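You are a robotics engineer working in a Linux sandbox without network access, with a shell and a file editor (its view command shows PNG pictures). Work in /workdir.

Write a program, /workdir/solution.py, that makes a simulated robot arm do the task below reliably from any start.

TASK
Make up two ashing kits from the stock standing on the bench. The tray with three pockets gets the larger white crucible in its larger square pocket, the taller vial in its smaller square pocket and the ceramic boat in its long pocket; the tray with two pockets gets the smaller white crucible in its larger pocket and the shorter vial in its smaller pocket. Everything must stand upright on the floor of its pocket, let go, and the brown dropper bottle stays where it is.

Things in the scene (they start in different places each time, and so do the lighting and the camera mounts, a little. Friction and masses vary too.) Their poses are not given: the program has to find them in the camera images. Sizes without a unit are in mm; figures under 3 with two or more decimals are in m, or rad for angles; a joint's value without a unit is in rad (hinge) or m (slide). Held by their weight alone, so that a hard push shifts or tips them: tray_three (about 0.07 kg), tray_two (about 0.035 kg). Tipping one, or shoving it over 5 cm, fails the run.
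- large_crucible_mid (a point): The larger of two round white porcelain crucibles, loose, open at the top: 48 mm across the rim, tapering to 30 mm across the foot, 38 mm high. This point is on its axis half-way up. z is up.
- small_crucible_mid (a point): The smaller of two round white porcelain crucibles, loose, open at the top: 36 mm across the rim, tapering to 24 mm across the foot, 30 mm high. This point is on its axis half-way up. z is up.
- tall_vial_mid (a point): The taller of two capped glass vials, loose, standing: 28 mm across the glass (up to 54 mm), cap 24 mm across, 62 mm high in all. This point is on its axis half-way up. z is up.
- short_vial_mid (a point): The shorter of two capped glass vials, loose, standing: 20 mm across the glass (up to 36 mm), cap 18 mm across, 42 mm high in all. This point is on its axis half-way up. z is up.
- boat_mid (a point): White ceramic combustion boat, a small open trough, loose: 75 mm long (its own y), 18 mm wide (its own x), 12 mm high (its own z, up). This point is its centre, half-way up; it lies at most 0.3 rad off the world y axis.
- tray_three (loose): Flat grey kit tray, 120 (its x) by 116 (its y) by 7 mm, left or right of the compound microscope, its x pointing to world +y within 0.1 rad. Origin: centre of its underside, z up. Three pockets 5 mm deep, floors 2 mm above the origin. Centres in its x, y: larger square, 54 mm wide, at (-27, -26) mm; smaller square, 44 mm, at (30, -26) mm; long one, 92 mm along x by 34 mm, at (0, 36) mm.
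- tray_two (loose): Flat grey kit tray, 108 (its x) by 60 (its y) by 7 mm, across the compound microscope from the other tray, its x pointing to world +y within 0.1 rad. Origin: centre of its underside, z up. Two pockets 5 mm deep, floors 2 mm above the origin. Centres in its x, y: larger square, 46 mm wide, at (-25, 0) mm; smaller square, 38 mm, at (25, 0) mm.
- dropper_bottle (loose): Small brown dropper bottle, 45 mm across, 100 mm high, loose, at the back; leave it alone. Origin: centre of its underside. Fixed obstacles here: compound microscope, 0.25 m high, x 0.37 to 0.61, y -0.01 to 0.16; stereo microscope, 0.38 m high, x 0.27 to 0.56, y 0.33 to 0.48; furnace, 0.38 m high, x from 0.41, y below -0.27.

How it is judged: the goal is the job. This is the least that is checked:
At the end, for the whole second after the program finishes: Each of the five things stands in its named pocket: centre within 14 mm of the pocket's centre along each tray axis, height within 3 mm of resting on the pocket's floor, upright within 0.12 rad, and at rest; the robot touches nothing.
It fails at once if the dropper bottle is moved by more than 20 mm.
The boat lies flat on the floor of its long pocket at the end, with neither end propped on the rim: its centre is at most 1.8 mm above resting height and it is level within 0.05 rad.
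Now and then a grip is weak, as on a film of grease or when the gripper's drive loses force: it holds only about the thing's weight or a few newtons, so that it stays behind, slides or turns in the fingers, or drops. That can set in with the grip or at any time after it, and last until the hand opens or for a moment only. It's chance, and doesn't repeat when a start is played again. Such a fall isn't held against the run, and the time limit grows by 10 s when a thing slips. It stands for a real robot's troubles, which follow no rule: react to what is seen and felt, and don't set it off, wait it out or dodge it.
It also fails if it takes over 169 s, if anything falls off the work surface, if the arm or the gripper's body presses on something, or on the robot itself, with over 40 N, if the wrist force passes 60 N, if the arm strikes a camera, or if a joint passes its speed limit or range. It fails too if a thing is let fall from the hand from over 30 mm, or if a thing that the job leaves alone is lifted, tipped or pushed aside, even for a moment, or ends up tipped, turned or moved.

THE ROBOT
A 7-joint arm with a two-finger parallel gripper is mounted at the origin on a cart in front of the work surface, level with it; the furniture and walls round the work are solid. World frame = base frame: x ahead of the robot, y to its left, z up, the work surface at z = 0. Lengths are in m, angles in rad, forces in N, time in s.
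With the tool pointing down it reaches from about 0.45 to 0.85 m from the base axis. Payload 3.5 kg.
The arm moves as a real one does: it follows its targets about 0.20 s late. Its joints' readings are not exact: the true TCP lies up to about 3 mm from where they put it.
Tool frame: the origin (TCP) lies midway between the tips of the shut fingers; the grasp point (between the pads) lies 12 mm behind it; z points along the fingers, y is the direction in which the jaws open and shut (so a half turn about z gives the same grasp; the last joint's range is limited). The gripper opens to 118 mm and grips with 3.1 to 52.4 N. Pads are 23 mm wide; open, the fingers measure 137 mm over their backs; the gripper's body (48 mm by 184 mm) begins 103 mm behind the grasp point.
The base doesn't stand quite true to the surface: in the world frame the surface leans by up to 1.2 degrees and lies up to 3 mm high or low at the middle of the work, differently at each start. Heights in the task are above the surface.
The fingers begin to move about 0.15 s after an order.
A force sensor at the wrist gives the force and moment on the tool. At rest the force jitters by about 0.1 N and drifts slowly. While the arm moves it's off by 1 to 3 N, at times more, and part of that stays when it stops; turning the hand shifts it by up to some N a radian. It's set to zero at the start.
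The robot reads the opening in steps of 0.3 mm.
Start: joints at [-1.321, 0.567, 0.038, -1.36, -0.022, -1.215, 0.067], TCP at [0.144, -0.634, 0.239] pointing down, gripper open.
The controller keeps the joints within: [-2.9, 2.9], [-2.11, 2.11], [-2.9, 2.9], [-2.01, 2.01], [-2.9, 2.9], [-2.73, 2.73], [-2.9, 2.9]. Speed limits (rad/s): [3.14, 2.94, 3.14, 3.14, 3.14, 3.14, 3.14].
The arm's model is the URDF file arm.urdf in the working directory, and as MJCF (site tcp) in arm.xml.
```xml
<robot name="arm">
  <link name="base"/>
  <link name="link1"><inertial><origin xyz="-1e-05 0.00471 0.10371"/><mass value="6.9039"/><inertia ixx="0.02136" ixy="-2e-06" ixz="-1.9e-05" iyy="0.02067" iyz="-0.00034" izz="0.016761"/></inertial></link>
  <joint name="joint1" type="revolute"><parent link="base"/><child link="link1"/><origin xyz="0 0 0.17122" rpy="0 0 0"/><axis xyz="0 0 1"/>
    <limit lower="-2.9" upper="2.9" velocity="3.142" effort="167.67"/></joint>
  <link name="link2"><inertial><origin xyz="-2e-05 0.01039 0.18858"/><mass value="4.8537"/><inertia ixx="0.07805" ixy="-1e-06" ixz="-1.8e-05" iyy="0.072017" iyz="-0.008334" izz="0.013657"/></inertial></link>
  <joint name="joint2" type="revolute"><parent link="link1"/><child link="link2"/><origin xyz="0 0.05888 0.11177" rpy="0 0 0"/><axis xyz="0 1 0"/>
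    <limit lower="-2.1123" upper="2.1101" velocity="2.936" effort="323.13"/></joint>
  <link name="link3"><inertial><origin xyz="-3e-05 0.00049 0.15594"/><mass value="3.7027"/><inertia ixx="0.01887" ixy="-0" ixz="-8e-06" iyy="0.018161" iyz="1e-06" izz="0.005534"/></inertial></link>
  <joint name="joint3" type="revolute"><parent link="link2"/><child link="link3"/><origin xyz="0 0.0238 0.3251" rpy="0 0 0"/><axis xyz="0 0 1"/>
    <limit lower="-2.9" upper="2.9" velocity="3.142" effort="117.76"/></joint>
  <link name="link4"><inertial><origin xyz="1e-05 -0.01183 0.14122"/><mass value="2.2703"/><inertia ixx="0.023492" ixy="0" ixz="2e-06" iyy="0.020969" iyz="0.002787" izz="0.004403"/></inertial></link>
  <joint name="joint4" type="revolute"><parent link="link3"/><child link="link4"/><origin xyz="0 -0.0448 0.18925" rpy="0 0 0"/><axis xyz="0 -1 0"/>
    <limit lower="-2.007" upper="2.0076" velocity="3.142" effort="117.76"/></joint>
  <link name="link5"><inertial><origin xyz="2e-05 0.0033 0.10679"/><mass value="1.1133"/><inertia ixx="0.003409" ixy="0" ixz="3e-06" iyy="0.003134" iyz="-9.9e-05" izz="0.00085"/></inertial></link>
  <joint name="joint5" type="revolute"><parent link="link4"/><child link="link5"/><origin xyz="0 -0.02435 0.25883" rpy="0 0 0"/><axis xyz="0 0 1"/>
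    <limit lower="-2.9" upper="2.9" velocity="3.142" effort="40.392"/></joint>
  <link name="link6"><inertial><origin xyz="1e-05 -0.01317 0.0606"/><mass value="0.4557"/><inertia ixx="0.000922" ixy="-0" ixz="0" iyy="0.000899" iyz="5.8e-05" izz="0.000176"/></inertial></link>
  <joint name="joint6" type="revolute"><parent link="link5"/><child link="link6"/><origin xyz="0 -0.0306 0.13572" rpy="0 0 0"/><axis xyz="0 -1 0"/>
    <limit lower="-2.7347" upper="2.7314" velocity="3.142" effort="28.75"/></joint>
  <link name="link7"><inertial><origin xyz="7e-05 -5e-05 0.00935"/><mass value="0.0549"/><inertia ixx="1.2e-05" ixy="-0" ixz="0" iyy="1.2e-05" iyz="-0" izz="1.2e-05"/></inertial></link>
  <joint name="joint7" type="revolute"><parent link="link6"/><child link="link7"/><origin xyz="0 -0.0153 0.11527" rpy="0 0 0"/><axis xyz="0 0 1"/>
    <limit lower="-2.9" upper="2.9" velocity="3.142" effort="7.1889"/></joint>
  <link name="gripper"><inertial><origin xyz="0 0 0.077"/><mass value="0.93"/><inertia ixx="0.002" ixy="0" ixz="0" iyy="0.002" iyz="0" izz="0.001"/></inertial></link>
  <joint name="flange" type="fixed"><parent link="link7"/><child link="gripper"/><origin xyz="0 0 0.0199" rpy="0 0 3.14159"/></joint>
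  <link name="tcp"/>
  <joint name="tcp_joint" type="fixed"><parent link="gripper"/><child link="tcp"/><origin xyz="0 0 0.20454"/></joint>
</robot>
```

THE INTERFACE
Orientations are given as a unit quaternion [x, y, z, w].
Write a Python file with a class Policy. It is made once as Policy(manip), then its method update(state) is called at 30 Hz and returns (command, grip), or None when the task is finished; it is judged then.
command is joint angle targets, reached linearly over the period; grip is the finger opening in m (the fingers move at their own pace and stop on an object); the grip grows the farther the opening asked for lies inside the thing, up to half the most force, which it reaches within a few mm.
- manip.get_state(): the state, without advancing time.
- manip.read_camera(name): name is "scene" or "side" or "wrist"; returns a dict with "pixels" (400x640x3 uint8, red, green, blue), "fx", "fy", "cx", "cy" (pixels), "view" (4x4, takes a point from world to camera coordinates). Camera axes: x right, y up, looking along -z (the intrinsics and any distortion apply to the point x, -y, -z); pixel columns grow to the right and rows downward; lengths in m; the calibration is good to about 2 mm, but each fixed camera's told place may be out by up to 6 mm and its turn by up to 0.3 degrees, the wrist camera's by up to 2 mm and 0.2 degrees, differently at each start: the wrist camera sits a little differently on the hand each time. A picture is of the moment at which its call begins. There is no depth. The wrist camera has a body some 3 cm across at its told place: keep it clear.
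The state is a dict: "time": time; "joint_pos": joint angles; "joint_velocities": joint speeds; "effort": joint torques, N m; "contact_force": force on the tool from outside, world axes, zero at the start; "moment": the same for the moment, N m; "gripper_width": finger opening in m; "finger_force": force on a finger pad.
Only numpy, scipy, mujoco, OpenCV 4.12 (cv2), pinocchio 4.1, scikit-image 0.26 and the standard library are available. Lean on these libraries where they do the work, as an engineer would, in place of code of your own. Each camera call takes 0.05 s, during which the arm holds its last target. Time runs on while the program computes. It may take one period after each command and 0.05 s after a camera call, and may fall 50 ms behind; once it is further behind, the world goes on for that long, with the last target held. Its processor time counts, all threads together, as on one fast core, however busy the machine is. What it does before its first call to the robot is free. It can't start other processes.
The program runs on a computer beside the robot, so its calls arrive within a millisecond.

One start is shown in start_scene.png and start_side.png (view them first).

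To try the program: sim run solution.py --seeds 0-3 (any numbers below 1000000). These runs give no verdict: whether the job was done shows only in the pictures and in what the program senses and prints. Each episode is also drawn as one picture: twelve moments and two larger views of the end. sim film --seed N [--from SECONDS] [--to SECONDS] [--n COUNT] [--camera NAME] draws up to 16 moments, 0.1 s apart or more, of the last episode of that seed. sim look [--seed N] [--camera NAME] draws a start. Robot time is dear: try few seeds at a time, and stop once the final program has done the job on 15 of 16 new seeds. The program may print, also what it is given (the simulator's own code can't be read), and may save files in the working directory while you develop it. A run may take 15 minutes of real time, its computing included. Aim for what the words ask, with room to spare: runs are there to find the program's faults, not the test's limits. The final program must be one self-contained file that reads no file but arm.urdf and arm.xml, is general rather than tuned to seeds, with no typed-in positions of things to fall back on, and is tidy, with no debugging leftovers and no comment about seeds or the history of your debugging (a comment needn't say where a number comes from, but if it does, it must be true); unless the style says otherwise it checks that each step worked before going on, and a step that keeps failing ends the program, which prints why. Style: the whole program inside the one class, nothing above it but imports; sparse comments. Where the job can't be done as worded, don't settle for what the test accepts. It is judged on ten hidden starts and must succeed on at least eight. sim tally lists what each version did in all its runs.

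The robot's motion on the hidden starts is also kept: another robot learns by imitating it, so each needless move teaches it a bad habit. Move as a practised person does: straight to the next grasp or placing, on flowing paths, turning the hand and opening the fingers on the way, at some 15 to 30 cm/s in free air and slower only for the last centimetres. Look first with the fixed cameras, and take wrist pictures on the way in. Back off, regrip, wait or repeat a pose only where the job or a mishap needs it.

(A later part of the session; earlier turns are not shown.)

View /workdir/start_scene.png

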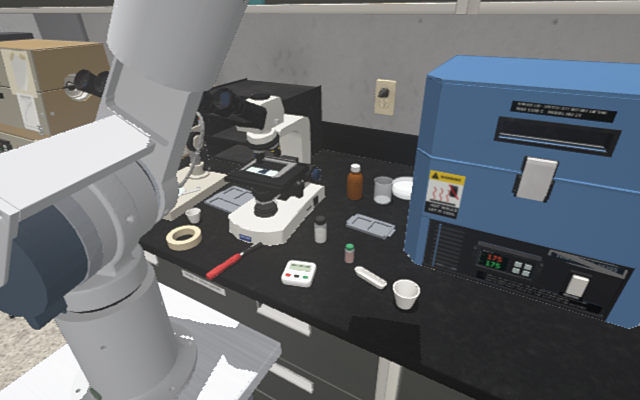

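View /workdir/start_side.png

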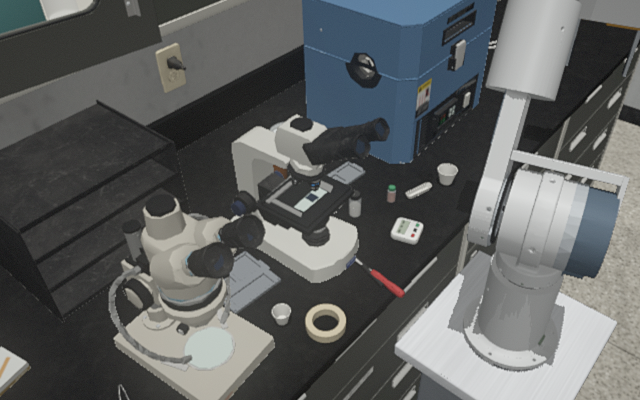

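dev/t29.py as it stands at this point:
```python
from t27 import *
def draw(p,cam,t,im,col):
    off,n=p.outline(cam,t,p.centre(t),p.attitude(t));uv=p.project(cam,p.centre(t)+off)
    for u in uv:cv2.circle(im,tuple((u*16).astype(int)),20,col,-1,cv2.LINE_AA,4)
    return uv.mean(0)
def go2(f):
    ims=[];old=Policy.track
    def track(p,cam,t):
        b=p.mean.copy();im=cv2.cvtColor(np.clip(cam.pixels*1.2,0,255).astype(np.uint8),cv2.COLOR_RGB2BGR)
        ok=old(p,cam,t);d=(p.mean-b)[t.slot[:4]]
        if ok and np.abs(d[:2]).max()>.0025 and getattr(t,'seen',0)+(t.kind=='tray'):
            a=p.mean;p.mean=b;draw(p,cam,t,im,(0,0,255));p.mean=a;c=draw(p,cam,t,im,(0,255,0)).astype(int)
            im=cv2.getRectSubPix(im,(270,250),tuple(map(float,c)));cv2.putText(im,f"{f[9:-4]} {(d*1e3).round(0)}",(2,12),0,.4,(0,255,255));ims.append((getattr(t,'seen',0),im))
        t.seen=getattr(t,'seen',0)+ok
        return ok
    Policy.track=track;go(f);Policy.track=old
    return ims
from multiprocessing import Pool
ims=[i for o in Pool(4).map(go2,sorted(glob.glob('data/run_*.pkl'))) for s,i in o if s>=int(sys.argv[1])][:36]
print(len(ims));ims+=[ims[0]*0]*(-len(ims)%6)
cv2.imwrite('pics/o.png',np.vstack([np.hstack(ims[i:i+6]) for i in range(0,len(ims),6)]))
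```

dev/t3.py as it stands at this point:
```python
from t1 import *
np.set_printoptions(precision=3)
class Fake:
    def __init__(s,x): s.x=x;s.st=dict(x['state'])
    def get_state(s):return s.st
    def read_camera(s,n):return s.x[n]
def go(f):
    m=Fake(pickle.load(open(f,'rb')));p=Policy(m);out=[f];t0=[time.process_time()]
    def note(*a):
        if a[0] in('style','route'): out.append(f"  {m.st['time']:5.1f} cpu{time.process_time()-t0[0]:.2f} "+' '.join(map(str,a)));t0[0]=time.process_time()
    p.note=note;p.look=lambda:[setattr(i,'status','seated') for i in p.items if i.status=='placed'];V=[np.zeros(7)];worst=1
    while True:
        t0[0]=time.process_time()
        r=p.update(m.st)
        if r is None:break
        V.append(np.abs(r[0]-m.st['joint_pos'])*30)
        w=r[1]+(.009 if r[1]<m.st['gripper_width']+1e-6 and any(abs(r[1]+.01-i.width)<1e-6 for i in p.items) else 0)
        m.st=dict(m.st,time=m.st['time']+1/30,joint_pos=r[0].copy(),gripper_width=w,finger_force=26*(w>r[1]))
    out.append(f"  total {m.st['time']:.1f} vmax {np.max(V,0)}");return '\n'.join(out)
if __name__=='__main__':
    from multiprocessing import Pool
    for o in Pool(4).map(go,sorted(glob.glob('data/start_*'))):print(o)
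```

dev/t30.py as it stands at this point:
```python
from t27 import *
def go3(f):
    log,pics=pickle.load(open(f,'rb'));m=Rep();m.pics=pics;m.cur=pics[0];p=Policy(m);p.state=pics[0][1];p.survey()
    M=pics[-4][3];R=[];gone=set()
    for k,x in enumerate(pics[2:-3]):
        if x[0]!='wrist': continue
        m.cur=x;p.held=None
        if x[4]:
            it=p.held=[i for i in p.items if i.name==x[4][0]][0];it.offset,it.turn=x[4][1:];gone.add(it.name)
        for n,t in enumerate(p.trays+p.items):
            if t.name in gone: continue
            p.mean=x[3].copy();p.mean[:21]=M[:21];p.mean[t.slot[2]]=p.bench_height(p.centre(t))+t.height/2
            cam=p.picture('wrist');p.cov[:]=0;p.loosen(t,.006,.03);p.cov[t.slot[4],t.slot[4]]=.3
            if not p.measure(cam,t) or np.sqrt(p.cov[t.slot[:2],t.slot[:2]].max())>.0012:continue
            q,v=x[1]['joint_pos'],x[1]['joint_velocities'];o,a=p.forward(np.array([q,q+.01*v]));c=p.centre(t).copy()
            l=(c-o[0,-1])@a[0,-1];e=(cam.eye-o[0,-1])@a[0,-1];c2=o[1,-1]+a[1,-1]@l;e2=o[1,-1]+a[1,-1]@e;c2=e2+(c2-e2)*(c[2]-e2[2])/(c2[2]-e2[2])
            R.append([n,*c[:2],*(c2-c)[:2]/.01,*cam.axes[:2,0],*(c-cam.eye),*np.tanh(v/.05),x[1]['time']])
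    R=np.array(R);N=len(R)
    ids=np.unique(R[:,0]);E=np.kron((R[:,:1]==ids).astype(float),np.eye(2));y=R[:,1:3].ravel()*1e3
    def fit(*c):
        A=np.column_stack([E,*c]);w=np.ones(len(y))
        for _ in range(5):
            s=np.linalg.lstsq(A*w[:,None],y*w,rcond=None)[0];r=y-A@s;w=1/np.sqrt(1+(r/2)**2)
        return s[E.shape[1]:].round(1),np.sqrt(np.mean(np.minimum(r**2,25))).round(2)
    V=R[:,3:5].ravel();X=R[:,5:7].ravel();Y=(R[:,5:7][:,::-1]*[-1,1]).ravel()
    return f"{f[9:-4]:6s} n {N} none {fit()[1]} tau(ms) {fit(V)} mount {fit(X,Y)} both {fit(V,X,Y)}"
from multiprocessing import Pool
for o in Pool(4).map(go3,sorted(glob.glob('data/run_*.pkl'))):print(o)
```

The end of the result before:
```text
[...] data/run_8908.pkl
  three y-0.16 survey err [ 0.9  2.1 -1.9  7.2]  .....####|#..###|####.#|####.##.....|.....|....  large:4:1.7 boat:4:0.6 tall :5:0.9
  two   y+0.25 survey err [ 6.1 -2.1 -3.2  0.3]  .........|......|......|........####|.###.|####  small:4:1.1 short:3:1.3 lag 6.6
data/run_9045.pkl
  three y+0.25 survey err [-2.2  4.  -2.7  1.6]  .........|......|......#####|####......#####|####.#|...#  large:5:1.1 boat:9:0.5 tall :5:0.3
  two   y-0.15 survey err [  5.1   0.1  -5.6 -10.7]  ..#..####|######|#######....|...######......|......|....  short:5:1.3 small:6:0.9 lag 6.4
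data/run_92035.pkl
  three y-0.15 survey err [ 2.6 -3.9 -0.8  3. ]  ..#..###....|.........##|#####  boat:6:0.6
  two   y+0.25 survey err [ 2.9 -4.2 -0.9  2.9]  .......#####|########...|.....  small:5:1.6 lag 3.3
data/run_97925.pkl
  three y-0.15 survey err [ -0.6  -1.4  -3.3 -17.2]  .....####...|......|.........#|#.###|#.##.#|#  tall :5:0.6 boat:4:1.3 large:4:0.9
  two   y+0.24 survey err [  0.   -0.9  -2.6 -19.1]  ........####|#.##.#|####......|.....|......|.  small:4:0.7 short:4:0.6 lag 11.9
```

```bash
cd /workdir && OMP_NUM_THREADS=1 python3 dev/t29.py 1; OMP_NUM_THREADS=1 python3 dev/t27.py 6216 | grep -a two
```

View /workdir/pics/o.png

```text
25
8 4.8 tray_two True [ 0.5419 -0.1626  0.0058  1.5608] [1.1737 1.0326 1.3916 5.345 ]
9 5.3 tray_two True [ 0.5419 -0.1621  0.0054  1.568 ] [1.0804 0.9556 1.362  3.9417]
10 5.7 tray_two True [ 0.5421 -0.1617  0.0049  1.5744] [0.9954 0.916  1.3093 3.5641]
11 7.4 tray_two True [ 0.5418 -0.1612  0.0048  1.5732] [ 1.0219  1.0047  1.3062 10.3174]
12 7.7 tray_two True [ 0.5414 -0.1611  0.0046  1.5806] [0.9359 0.9176 1.2947 4.0552]
13 8.0 tray_two True [ 0.5419 -0.1609  0.0046  1.5798] [0.9412 0.9191 1.2723 3.7775]
14 8.3 tray_two True [ 0.5414 -0.1606  0.0041  1.5792] [0.9535 0.9268 1.2481 4.845 ]
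15 9.9 tray_two True [ 0.5425 -0.1609  0.0041  1.58  ] [0.8032 0.8    1.2145 4.0919]
16 10.3 tray_two True [ 0.5444 -0.1608  0.0039  1.573 ] [0.9187 0.8734 1.2028 3.7162]
17 10.6 tray_two True [ 0.5418 -0.1607  0.0038  1.5801] [0.8555 0.8519 1.1807 2.9781]
18 12.1 tray_two True [ 0.5416 -0.1611  0.0039  1.581 ] [0.833  0.8278 1.1468 3.2575]
19 12.3 tray_two True [ 0.5414 -0.1613  0.0039  1.5811] [0.7618 0.7613 1.1388 3.2829]
20 12.8 tray_two False [ 0.5414 -0.1613  0.0039  1.581 ] [0.7607 0.758  1.1384 3.2805]
36 21.9 tray_two False [ 0.5395 -0.1655  0.0034  1.5626] [ 0.9966  1.0863  1.0863 10.703 ]
  two   y-0.17 survey err [ 5.5  2.2 -2.5 11.9] sd [ 4.1  3.4  2.7 12.5] .....####|#######|##.####.#...|................|......|..  small:4:4.5 short:7:5.2 lag 9.4
```

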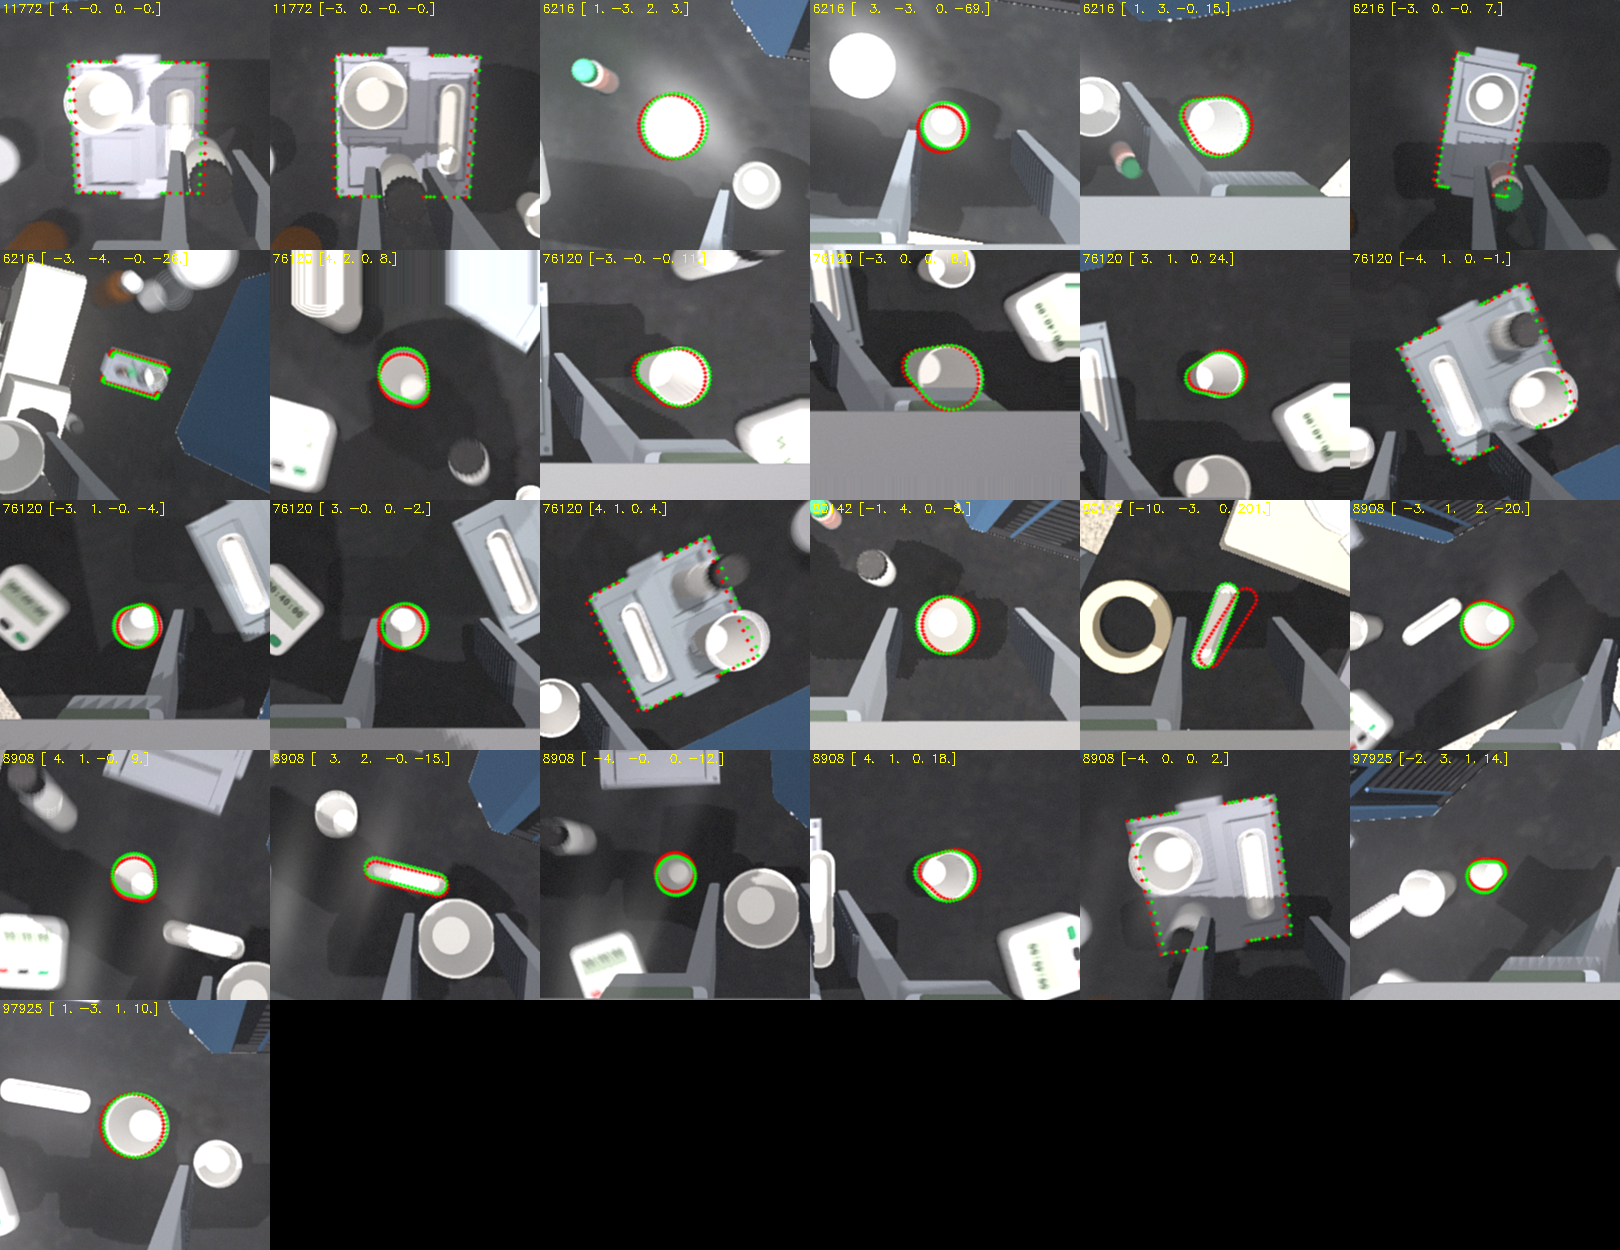

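```bash
cd /workdir && sed -e "s/p.mean=x\[3\].copy();p.mean\[:21\]=M\[:21\]/p.mean=np.insert(x[3],21,0.);p.mean[:21]=M[:21]/" -e "s/\*np.tanh(v\/.05),x\[1\]\['time'\]/*(p.project(cam,c)-[320,200])\/[320,200]/" -e "s/    return f\"{f.*/    r=V*np.repeat(R[:,-1],2);c=V*np.repeat(R[:,-2],2);return f\"{f[9:-4]:6s} none {fit()[1]} tau {fit(V)} row {fit(V,r)} col {fit(V,c)}\"/" dev/t30.py > dev/t31.py; OMP_NUM_THREADS=1 python3 dev/t31.py | sed 's/array//g;s/np.float64//g'
```

```text
11772  none 1.27 tau (([10.]), (0.72)) row (([ 9.4, 13.1]), (0.65)) col (([10.3,  1.6]), (0.71))
28574  none 0.66 tau (([3.]), (0.5)) row (([ 2.8, -1.6]), (0.5)) col (([3., 1.]), (0.5))
29600  none 0.56 tau (([-0.1]), (0.56)) row (([-0.1, -0.4]), (0.56)) col (([-0.1,  0. ]), (0.56))
30752  none 0.41 tau (([0.4]), (0.41)) row (([1.1, 2.2]), (0.4)) col (([ 0.4, -0.7]), (0.41))
31102  none 0.51 tau (([0.1]), (0.51)) row (([-0. , -1.3]), (0.5)) col (([ 0.1, -2.1]), (0.48))
3561   none 0.66 tau (([0.4]), (0.65)) row (([ 0.2, -1.5]), (0.64)) col (([ 0.5, -1.2]), (0.64))
49635  none 0.42 tau (([0.1]), (0.42)) row (([-0., -1.]), (0.42)) col (([-0.1, -1.1]), (0.41))
53860  none 0.3 tau (([-0.4]), (0.3)) row (([-0.3,  0.8]), (0.29)) col (([-0.8, -0.9]), (0.29))
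56970  none 0.36 tau (([-0.]), (0.36)) row (([0. , 0.1]), (0.36)) col (([-0. ,  0.2]), (0.36))
6216   none 1.35 tau (([8.1]), (0.87)) row (([ 8. , -0.2]), (0.87)) col (([8. , 1.3]), (0.87))
76120  none 1.4 tau (([10.6]), (0.78)) row (([10.8,  1.6]), (0.78)) col (([10.7, -2. ]), (0.77))
80142  none 0.77 tau (([-0.]), (0.77)) row (([-0.3, -2.6]), (0.76)) col (([-0.1,  0.3]), (0.77))
8908   none 1.43 tau (([9.5]), (0.79)) row (([ 8.9, -3.8]), (0.76)) col (([9.7, 5.8]), (0.76))
9045   none 0.93 tau (([5.2]), (0.6)) row (([ 5. , -0.8]), (0.6)) col (([5.3, 2.7]), (0.59))
92035  none 0.56 tau (([2.1]), (0.48)) row (([2.2, 1. ]), (0.48)) col (([2.3, 2.3]), (0.46))
97925  none 1.44 tau (([10.3]), (0.88)) row (([ 9.9, -2.5]), (0.87)) col (([10.2,  2.6]), (0.87))
```

```bash
cd /workdir && cat > dev/t32.py <<'EOF'
from t3 import *
import v10
for f in sorted(glob.glob('data/start_*')):
    r=[]
    for P in (v10.Policy,Policy):
        m=Fake(pickle.load(open(f,'rb')));p=P(m);t=time.process_time();p.survey();r.append((np.array([p.mean[x.slot[:4]] for x in p.trays+p.items]),time.process_time()-t))
    d=np.abs(r[0][0]-r[1][0])*1e3;print(f,d[:2].round(1).tolist(),d[2:,:2].max().round(1),round(r[0][1],2),round(r[1][1],2))
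EOF
OMP_NUM_THREADS=1 python3 dev/t32.py; md5sum solution.py; sim run solution.py --seeds 500-503
```

```text
data/start_39776.pkl [[0.1, 0.2, 0.0, 2.5], [0.2, 0.3, 0.1, 6.4]] 0.2 1.19 1.23
data/start_55990.pkl [[0.1, 0.1, 0.4, 1.3], [0.1, 0.3, 0.1, 2.4]] 0.2 1.2 1.35
data/start_64822.pkl [[0.3, 0.4, 0.1, 1.1], [0.9, 0.1, 0.2, 10.2]] 0.4 1.32 1.33
data/start_66933.pkl [[4.3, 10.4, 3.1, 5.8], [6.5, 6.5, 6.4, 3.2]] 3.6 1.2 1.26
data/start_67790.pkl [[0.1, 0.5, 0.1, 7.0], [0.3, 2.9, 0.1, 10.6]] 0.3 1.21 1.2
data/start_68458.pkl [[0.1, 0.1, 0.0, 3.6], [0.7, 0.2, 0.2, 0.4]] 0.4 1.18 1.3
data/start_68459.pkl [[0.3, 0.4, 0.1, 2.0], [0.6, 0.1, 0.2, 4.0]] 0.4 1.17 1.23
data/start_80142.pkl [[0.5, 0.2, 0.1, 4.6], [0.3, 0.5, 0.3, 17.4]] 0.4 1.06 1.1
data/start_83028.pkl [[1.7, 1.4, 0.6, 31.1], [1.1, 0.2, 0.7, 4.6]] 0.5 1.23 1.26
data/start_84723.pkl [[0.1, 0.1, 0.1, 1.5], [0.0, 0.4, 0.1, 5.7]] 0.1 1.11 1.17
data/start_85060.pkl [[0.1, 0.2, 0.0, 0.3], [0.3, 0.4, 0.4, 1.3]] 0.1 1.17 1.19
data/start_92035.pkl [[0.5, 0.1, 0.2, 4.0], [0.3, 0.3, 0.3, 0.8]] 0.3 1.11 1.18
06e75f1a6184509afdccde7dde7133e8  solution.py
seed 500: ran (36.63 s, 0.43 s of it while the program computed)
  peaks (forces smoothed over 0.04 s; joint_speed as a share of its limit): {'wrist_N': 12.04, 'joint_speed': 0.55}
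  printed:
      7.4 s: the boat is seen 1 mm off the middle of its pocket
     15.2 s: the short vial is seen 1 mm off the middle of its pocket
     21.6 s: the tall vial is seen 0 mm off the middle of its pocket
     27.3 s: the large crucible has slipped in the fingers
     28.2 s: the large crucible is seen 1 mm off the middle of its pocket
     34.7 s: the small crucible is seen 1 mm off the middle of its pocket
     35.3 s: both kits are made up
seed 501: ran (40.99 s, 0.66 s of it while the program computed)
  peaks (forces smoothed over 0.04 s; joint_speed as a share of its limit): {'wrist_N': 13.54, 'joint_speed': 0.54}
  printed:
      3.8 s: the grip on the large crucible is weak; setting it down
     10.8 s: the large crucible is seen 0 mm off the middle of its pocket
     13.3 s: the grip on the tall vial is weak; setting it down
     19.2 s: the tall vial is seen 2 mm off the middle of its pocket
     21.8 s: the grip on the boat is weak; setting it down
     27.3 s: the boat is seen 1 mm off the middle of its pocket
     34.4 s: the small crucible is seen 0 mm off the middle of its pocket
     39.0 s: the short vial is seen 1 mm off the middle of its pocket
     39.6 s: both kits are made up
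seed 502: ran (45.72 s, 0.85 s of it while the program computed)
  peaks (forces smoothed over 0.04 s; joint_speed as a share of its limit): {'wrist_N': 17.52, 'joint_speed': 0.54}
  printed:
      8.8 s: the boat is seen 1 mm off the middle of its pocket
     17.5 s: the tall vial is seen 1 mm off the middle of its pocket
     24.6 s: the small crucible has slipped in the fingers
     25.5 s: the small crucible is seen 9 mm off the middle of its pocket, but touched down high
     30.3 s: the short vial is seen 1 mm off the middle of its pocket
     36.3 s: the small crucible has slipped in the fingers
     37.2 s: the small crucible is seen 0 mm off the middle of its pocket
     43.8 s: the large crucible is seen 0 mm off the middle of its pocket
     44.4 s: both kits are made up
seed 503: ran (36.53 s, 0.76 s of it while the program computed)
  peaks (forces smoothed over 0.04 s; joint_speed as a share of its limit): {'wrist_N': 13.05, 'joint_speed': 0.53}
  printed:
      8.3 s: the large crucible is seen 3 mm off the middle of its pocket
     12.6 s: the grip on the small crucible is weak; setting it down
     18.8 s: the small crucible is seen 1 mm off the middle of its pocket
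     23.0 s: the short vial is seen 1 mm off the middle of its pocket
     30.2 s: the tall vial is seen 1 mm off the middle of its pocket
     34.6 s: the boat is seen 0 mm off the middle of its pocket
     35.2 s: both kits are made up
seed 500 drawn, picture: /workdir/pics/film_87_500.png
seed 501 drawn, picture: /workdir/pics/film_87_501.png
seed 502 drawn, picture: /workdir/pics/film_87_502.png
seed 503 drawn, picture: /workdir/pics/film_87_503.png
4 run
```

```bash
cd /workdir && cat > dev/ends.py <<'EOF'
import cv2,numpy as np,glob,sys
def last(s): return max(glob.glob(f'pics/film_*_{s}.png'),key=lambda f:int(f.split('_')[1]))
ims=[cv2.imread(last(s))[675:] for s in range(int(sys.argv[1]),int(sys.argv[2])+1)]
cv2.imwrite('pics/ends.png',np.vstack(ims))
EOF
python3 dev/ends.py 500 503
cat > dev/t33.py <<'EOF'
from t3 import *
import v10
rows=[]
for P in (v10.Policy,Policy):
    m=Fake(pickle.load(open('data/start_66933.pkl','rb')));p=P(m);p.survey();row=[];print(p.mean[:3],[p.mean[t.slot] for t in p.trays])
    for n in ('scene','side'):
        cam=p.picture(n)
        for t in p.trays:
            c=p.project(cam,p.centre(t));im=cv2.resize(cv2.getRectSubPix(np.clip(cam.pixels[...,::-1]*1.4,0,255).astype(np.uint8),(90,70),tuple(map(float,c))),None,fx=4,fy=4,interpolation=cv2.INTER_CUBIC)
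            for u in p.project(cam,p.centre(t)+p.outline(cam,t,p.centre(t),p.attitude(t))[0]):cv2.circle(im,tuple(((u-c)*4+[179.5,139.5]).astype(int)),1,(0,255,0),-1)
            row.append(im)
    rows.append(np.hstack(row))
cv2.imwrite('pics/o.png',np.vstack(rows))
EOF
python3 dev/t33.py
```

View /workdir/pics/o.png

View /workdir/pics/ends.png

```text
[-0.     0.035 -0.   ] [array([0.494, 0.273, 0.005, 1.636, 0.009]), array([ 0.535, -0.162,  0.008,  1.659, -0.018])]
[-0.001 -0.005 -0.002] [array([ 0.498,  0.263,  0.002,  1.631, -0.111]), array([ 0.541, -0.155,  0.002,  1.662,  0.017])]
```

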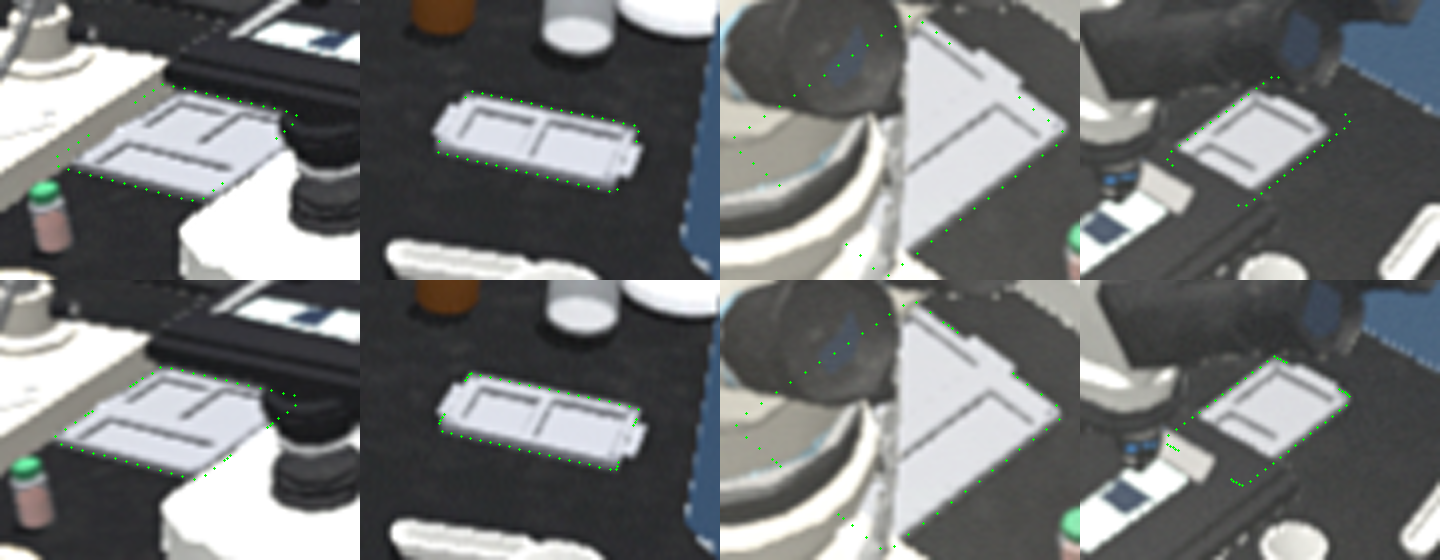

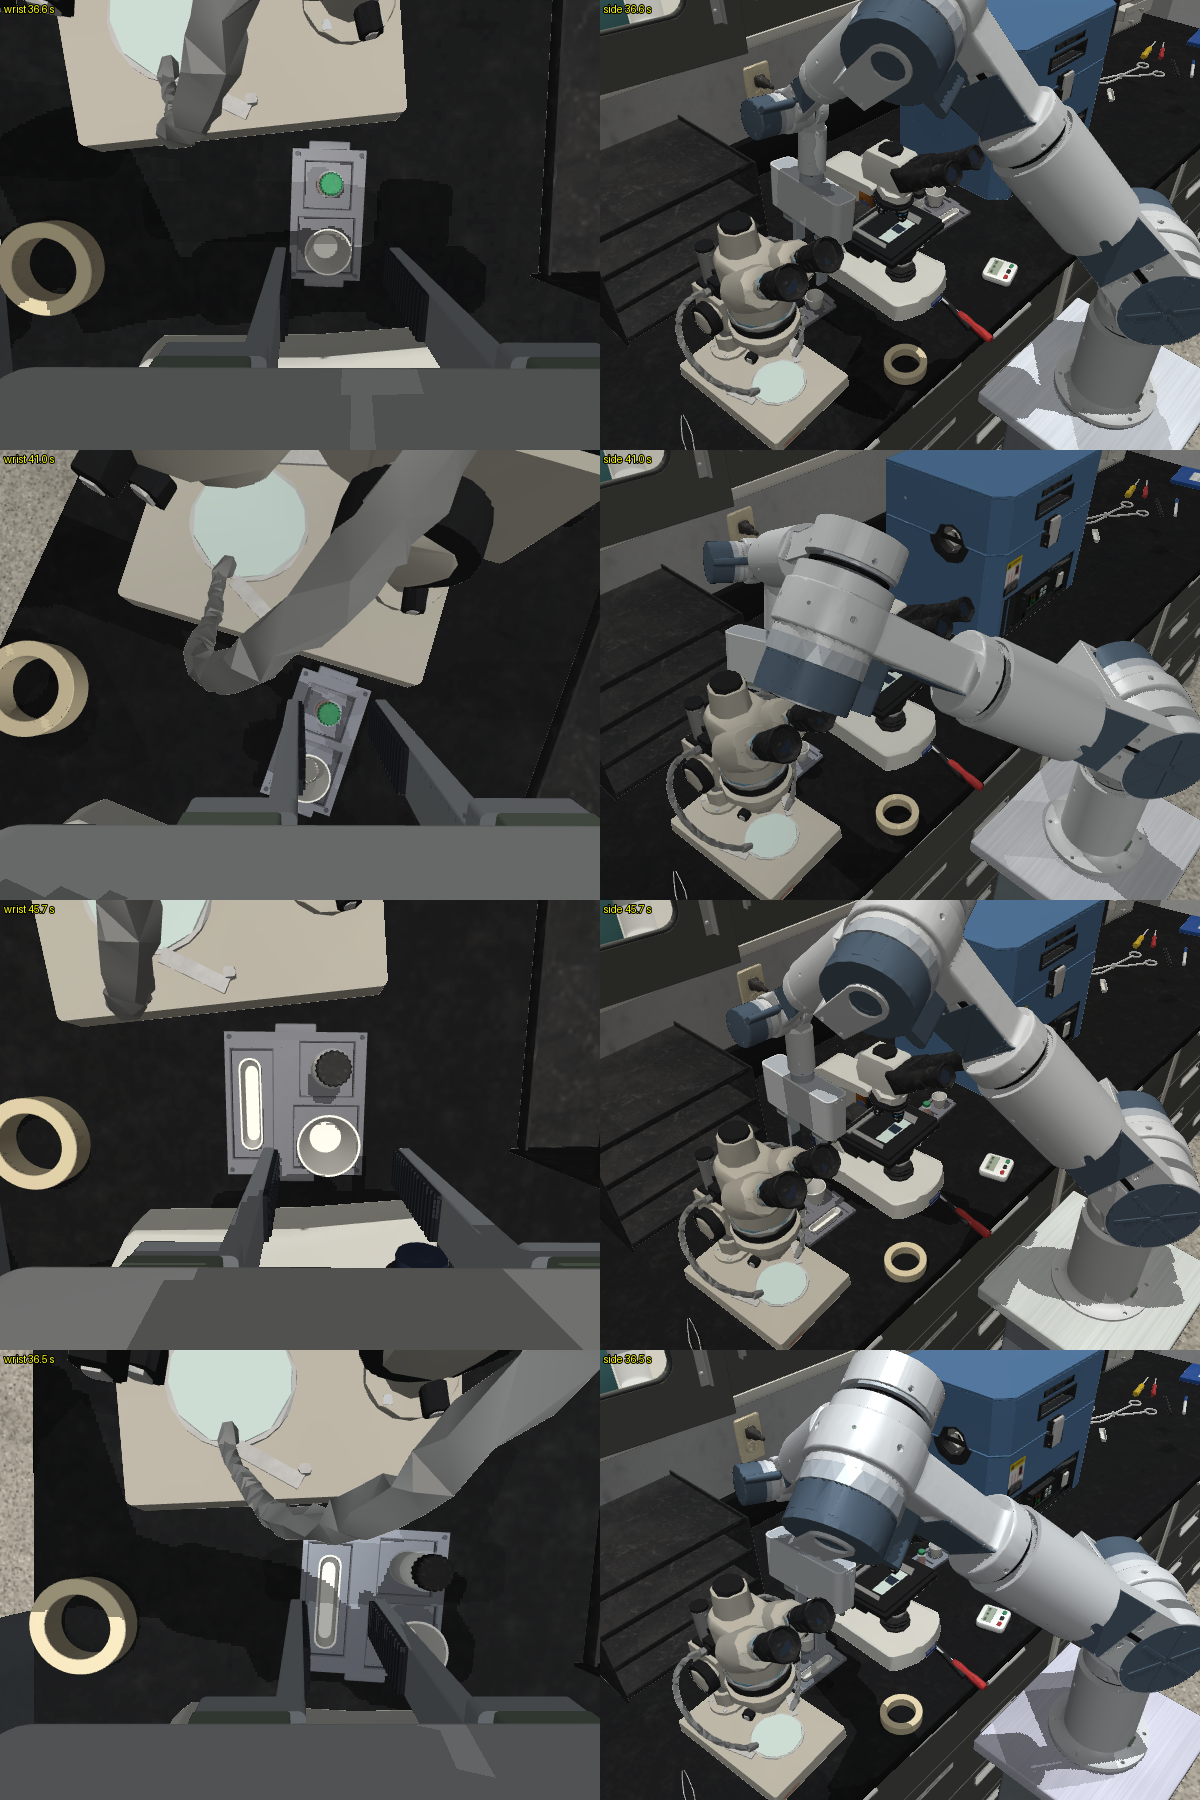

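```bash
cd /workdir && sim run solution.py --seeds 504-507 && sim run solution.py --seeds 508-511
```

```text
seed 504: ran (7.87 s, 0.64 s of it while the program computed)
  peaks (forces smoothed over 0.04 s; joint_speed as a share of its limit): {'wrist_N': 8.94, 'joint_speed': 0.55}
  printed:
      6.6 s: stopped, because there is no room for the hand to move the tall vial
seed 505: ran (35.34 s, 0.91 s of it while the program computed)
  peaks (forces smoothed over 0.04 s; joint_speed as a share of its limit): {'wrist_N': 11.1, 'joint_speed': 0.55}
  printed:
      7.2 s: the small crucible is seen 2 mm off the middle of its pocket
     12.0 s: the short vial is seen 2 mm off the middle of its pocket
     20.4 s: the tall vial is seen 1 mm off the middle of its pocket
     28.9 s: the boat is seen 0 mm off the middle of its pocket
     33.4 s: the large crucible is seen 0 mm off the middle of its pocket
     34.0 s: both kits are made up
seed 506: ran (32.2 s, 0.45 s of it while the program computed)
  peaks (forces smoothed over 0.04 s; joint_speed as a share of its limit): {'wrist_N': 10.73, 'joint_speed': 0.55}
  printed:
      6.8 s: the boat is seen 0 mm off the middle of its pocket
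     12.8 s: the large crucible is seen 2 mm off the middle of its pocket
     18.1 s: the tall vial is seen 3 mm off the middle of its pocket
     26.1 s: the short vial is seen 0 mm off the middle of its pocket
     30.2 s: the small crucible is seen 1 mm off the middle of its pocket
     30.9 s: both kits are made up
seed 507: ran (30.48 s, 0.52 s of it while the program computed)
  peaks (forces smoothed over 0.04 s; joint_speed as a share of its limit): {'wrist_N': 11.23, 'joint_speed': 0.55}
  printed:
      7.2 s: the tall vial is seen 1 mm off the middle of its pocket
     11.7 s: the boat is seen 1 mm off the middle of its pocket
     16.2 s: the large crucible is seen 0 mm off the middle of its pocket
     24.2 s: the short vial is seen 1 mm off the middle of its pocket
     28.5 s: the small crucible is seen 2 mm off the middle of its pocket
     29.1 s: both kits are made up
seed 504 drawn, picture: /workdir/pics/film_91_504.png
seed 505 drawn, picture: /workdir/pics/film_91_505.png
seed 506 drawn, picture: /workdir/pics/film_91_506.png
seed 507 drawn, picture: /workdir/pics/film_91_507.png
4 run
seed 508: ran (37.88 s, 0.57 s of it while the program computed)
  peaks (forces smoothed over 0.04 s; joint_speed as a share of its limit): {'wrist_N': 11.36, 'joint_speed': 0.55}
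  printed:
      8.6 s: the large crucible is seen 2 mm off the middle of its pocket
     16.9 s: the boat is seen 5 mm off the middle of its pocket
     23.8 s: the small crucible is seen 0 mm off the middle of its pocket
     28.4 s: the short vial is seen 1 mm off the middle of its pocket
     35.8 s: the tall vial is seen 1 mm off the middle of its pocket
     36.5 s: both kits are made up
seed 509: ran (40.94 s, 1.19 s of it while the program computed)
  peaks (forces smoothed over 0.04 s; joint_speed as a share of its limit): {'wrist_N': 11.79, 'joint_speed': 0.54}
  printed:
      6.8 s: the short vial is seen 1 mm off the middle of its pocket
     14.1 s: the large crucible is seen 0 mm off the middle of its pocket
     26.8 s: the boat is seen 1 mm off the middle of its pocket
     31.6 s: the tall vial has slipped in the fingers
     32.1 s: the tall vial is seen 2 mm off the middle of its pocket
     39.5 s: the small crucible is seen 0 mm off the middle of its pocket
     39.5 s: both kits are made up
seed 510: ran (30.12 s, 0.59 s of it while the program computed)
  peaks (forces smoothed over 0.04 s; joint_speed as a share of its limit): {'wrist_N': 13.2, 'joint_speed': 0.54}
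  printed:
      7.0 s: the tall vial is seen 1 mm off the middle of its pocket
     12.1 s: the large crucible is seen 0 mm off the middle of its pocket
     16.6 s: the boat is seen 0 mm off the middle of its pocket
     23.5 s: the small crucible is seen 0 mm off the middle of its pocket
     28.8 s: the short vial is seen 1 mm off the middle of its pocket
     28.8 s: both kits are made up
seed 511: ran (35.61 s, 0.71 s of it while the program computed)
  peaks (forces smoothed over 0.04 s; joint_speed as a share of its limit): {'wrist_N': 14.41, 'joint_speed': 0.54}
  printed:
      8.6 s: the short vial is seen 1 mm off the middle of its pocket
     15.9 s: the tall vial is seen 1 mm off the middle of its pocket
     22.5 s: the large crucible is seen 1 mm off the middle of its pocket
     26.7 s: the boat is seen 1 mm off the middle of its pocket
     33.6 s: the small crucible is seen 2 mm off the middle of its pocket
     34.3 s: both kits are made up
seed 508 drawn, picture: /workdir/pics/film_95_508.png
seed 509 drawn, picture: /workdir/pics/film_95_509.png
seed 510 drawn, picture: /workdir/pics/film_95_510.png
seed 511 drawn, picture: /workdir/pics/film_95_511.png
4 run
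```

View /workdir/pics/film_91_504.png

View /workdir/pics/film_95_509.png

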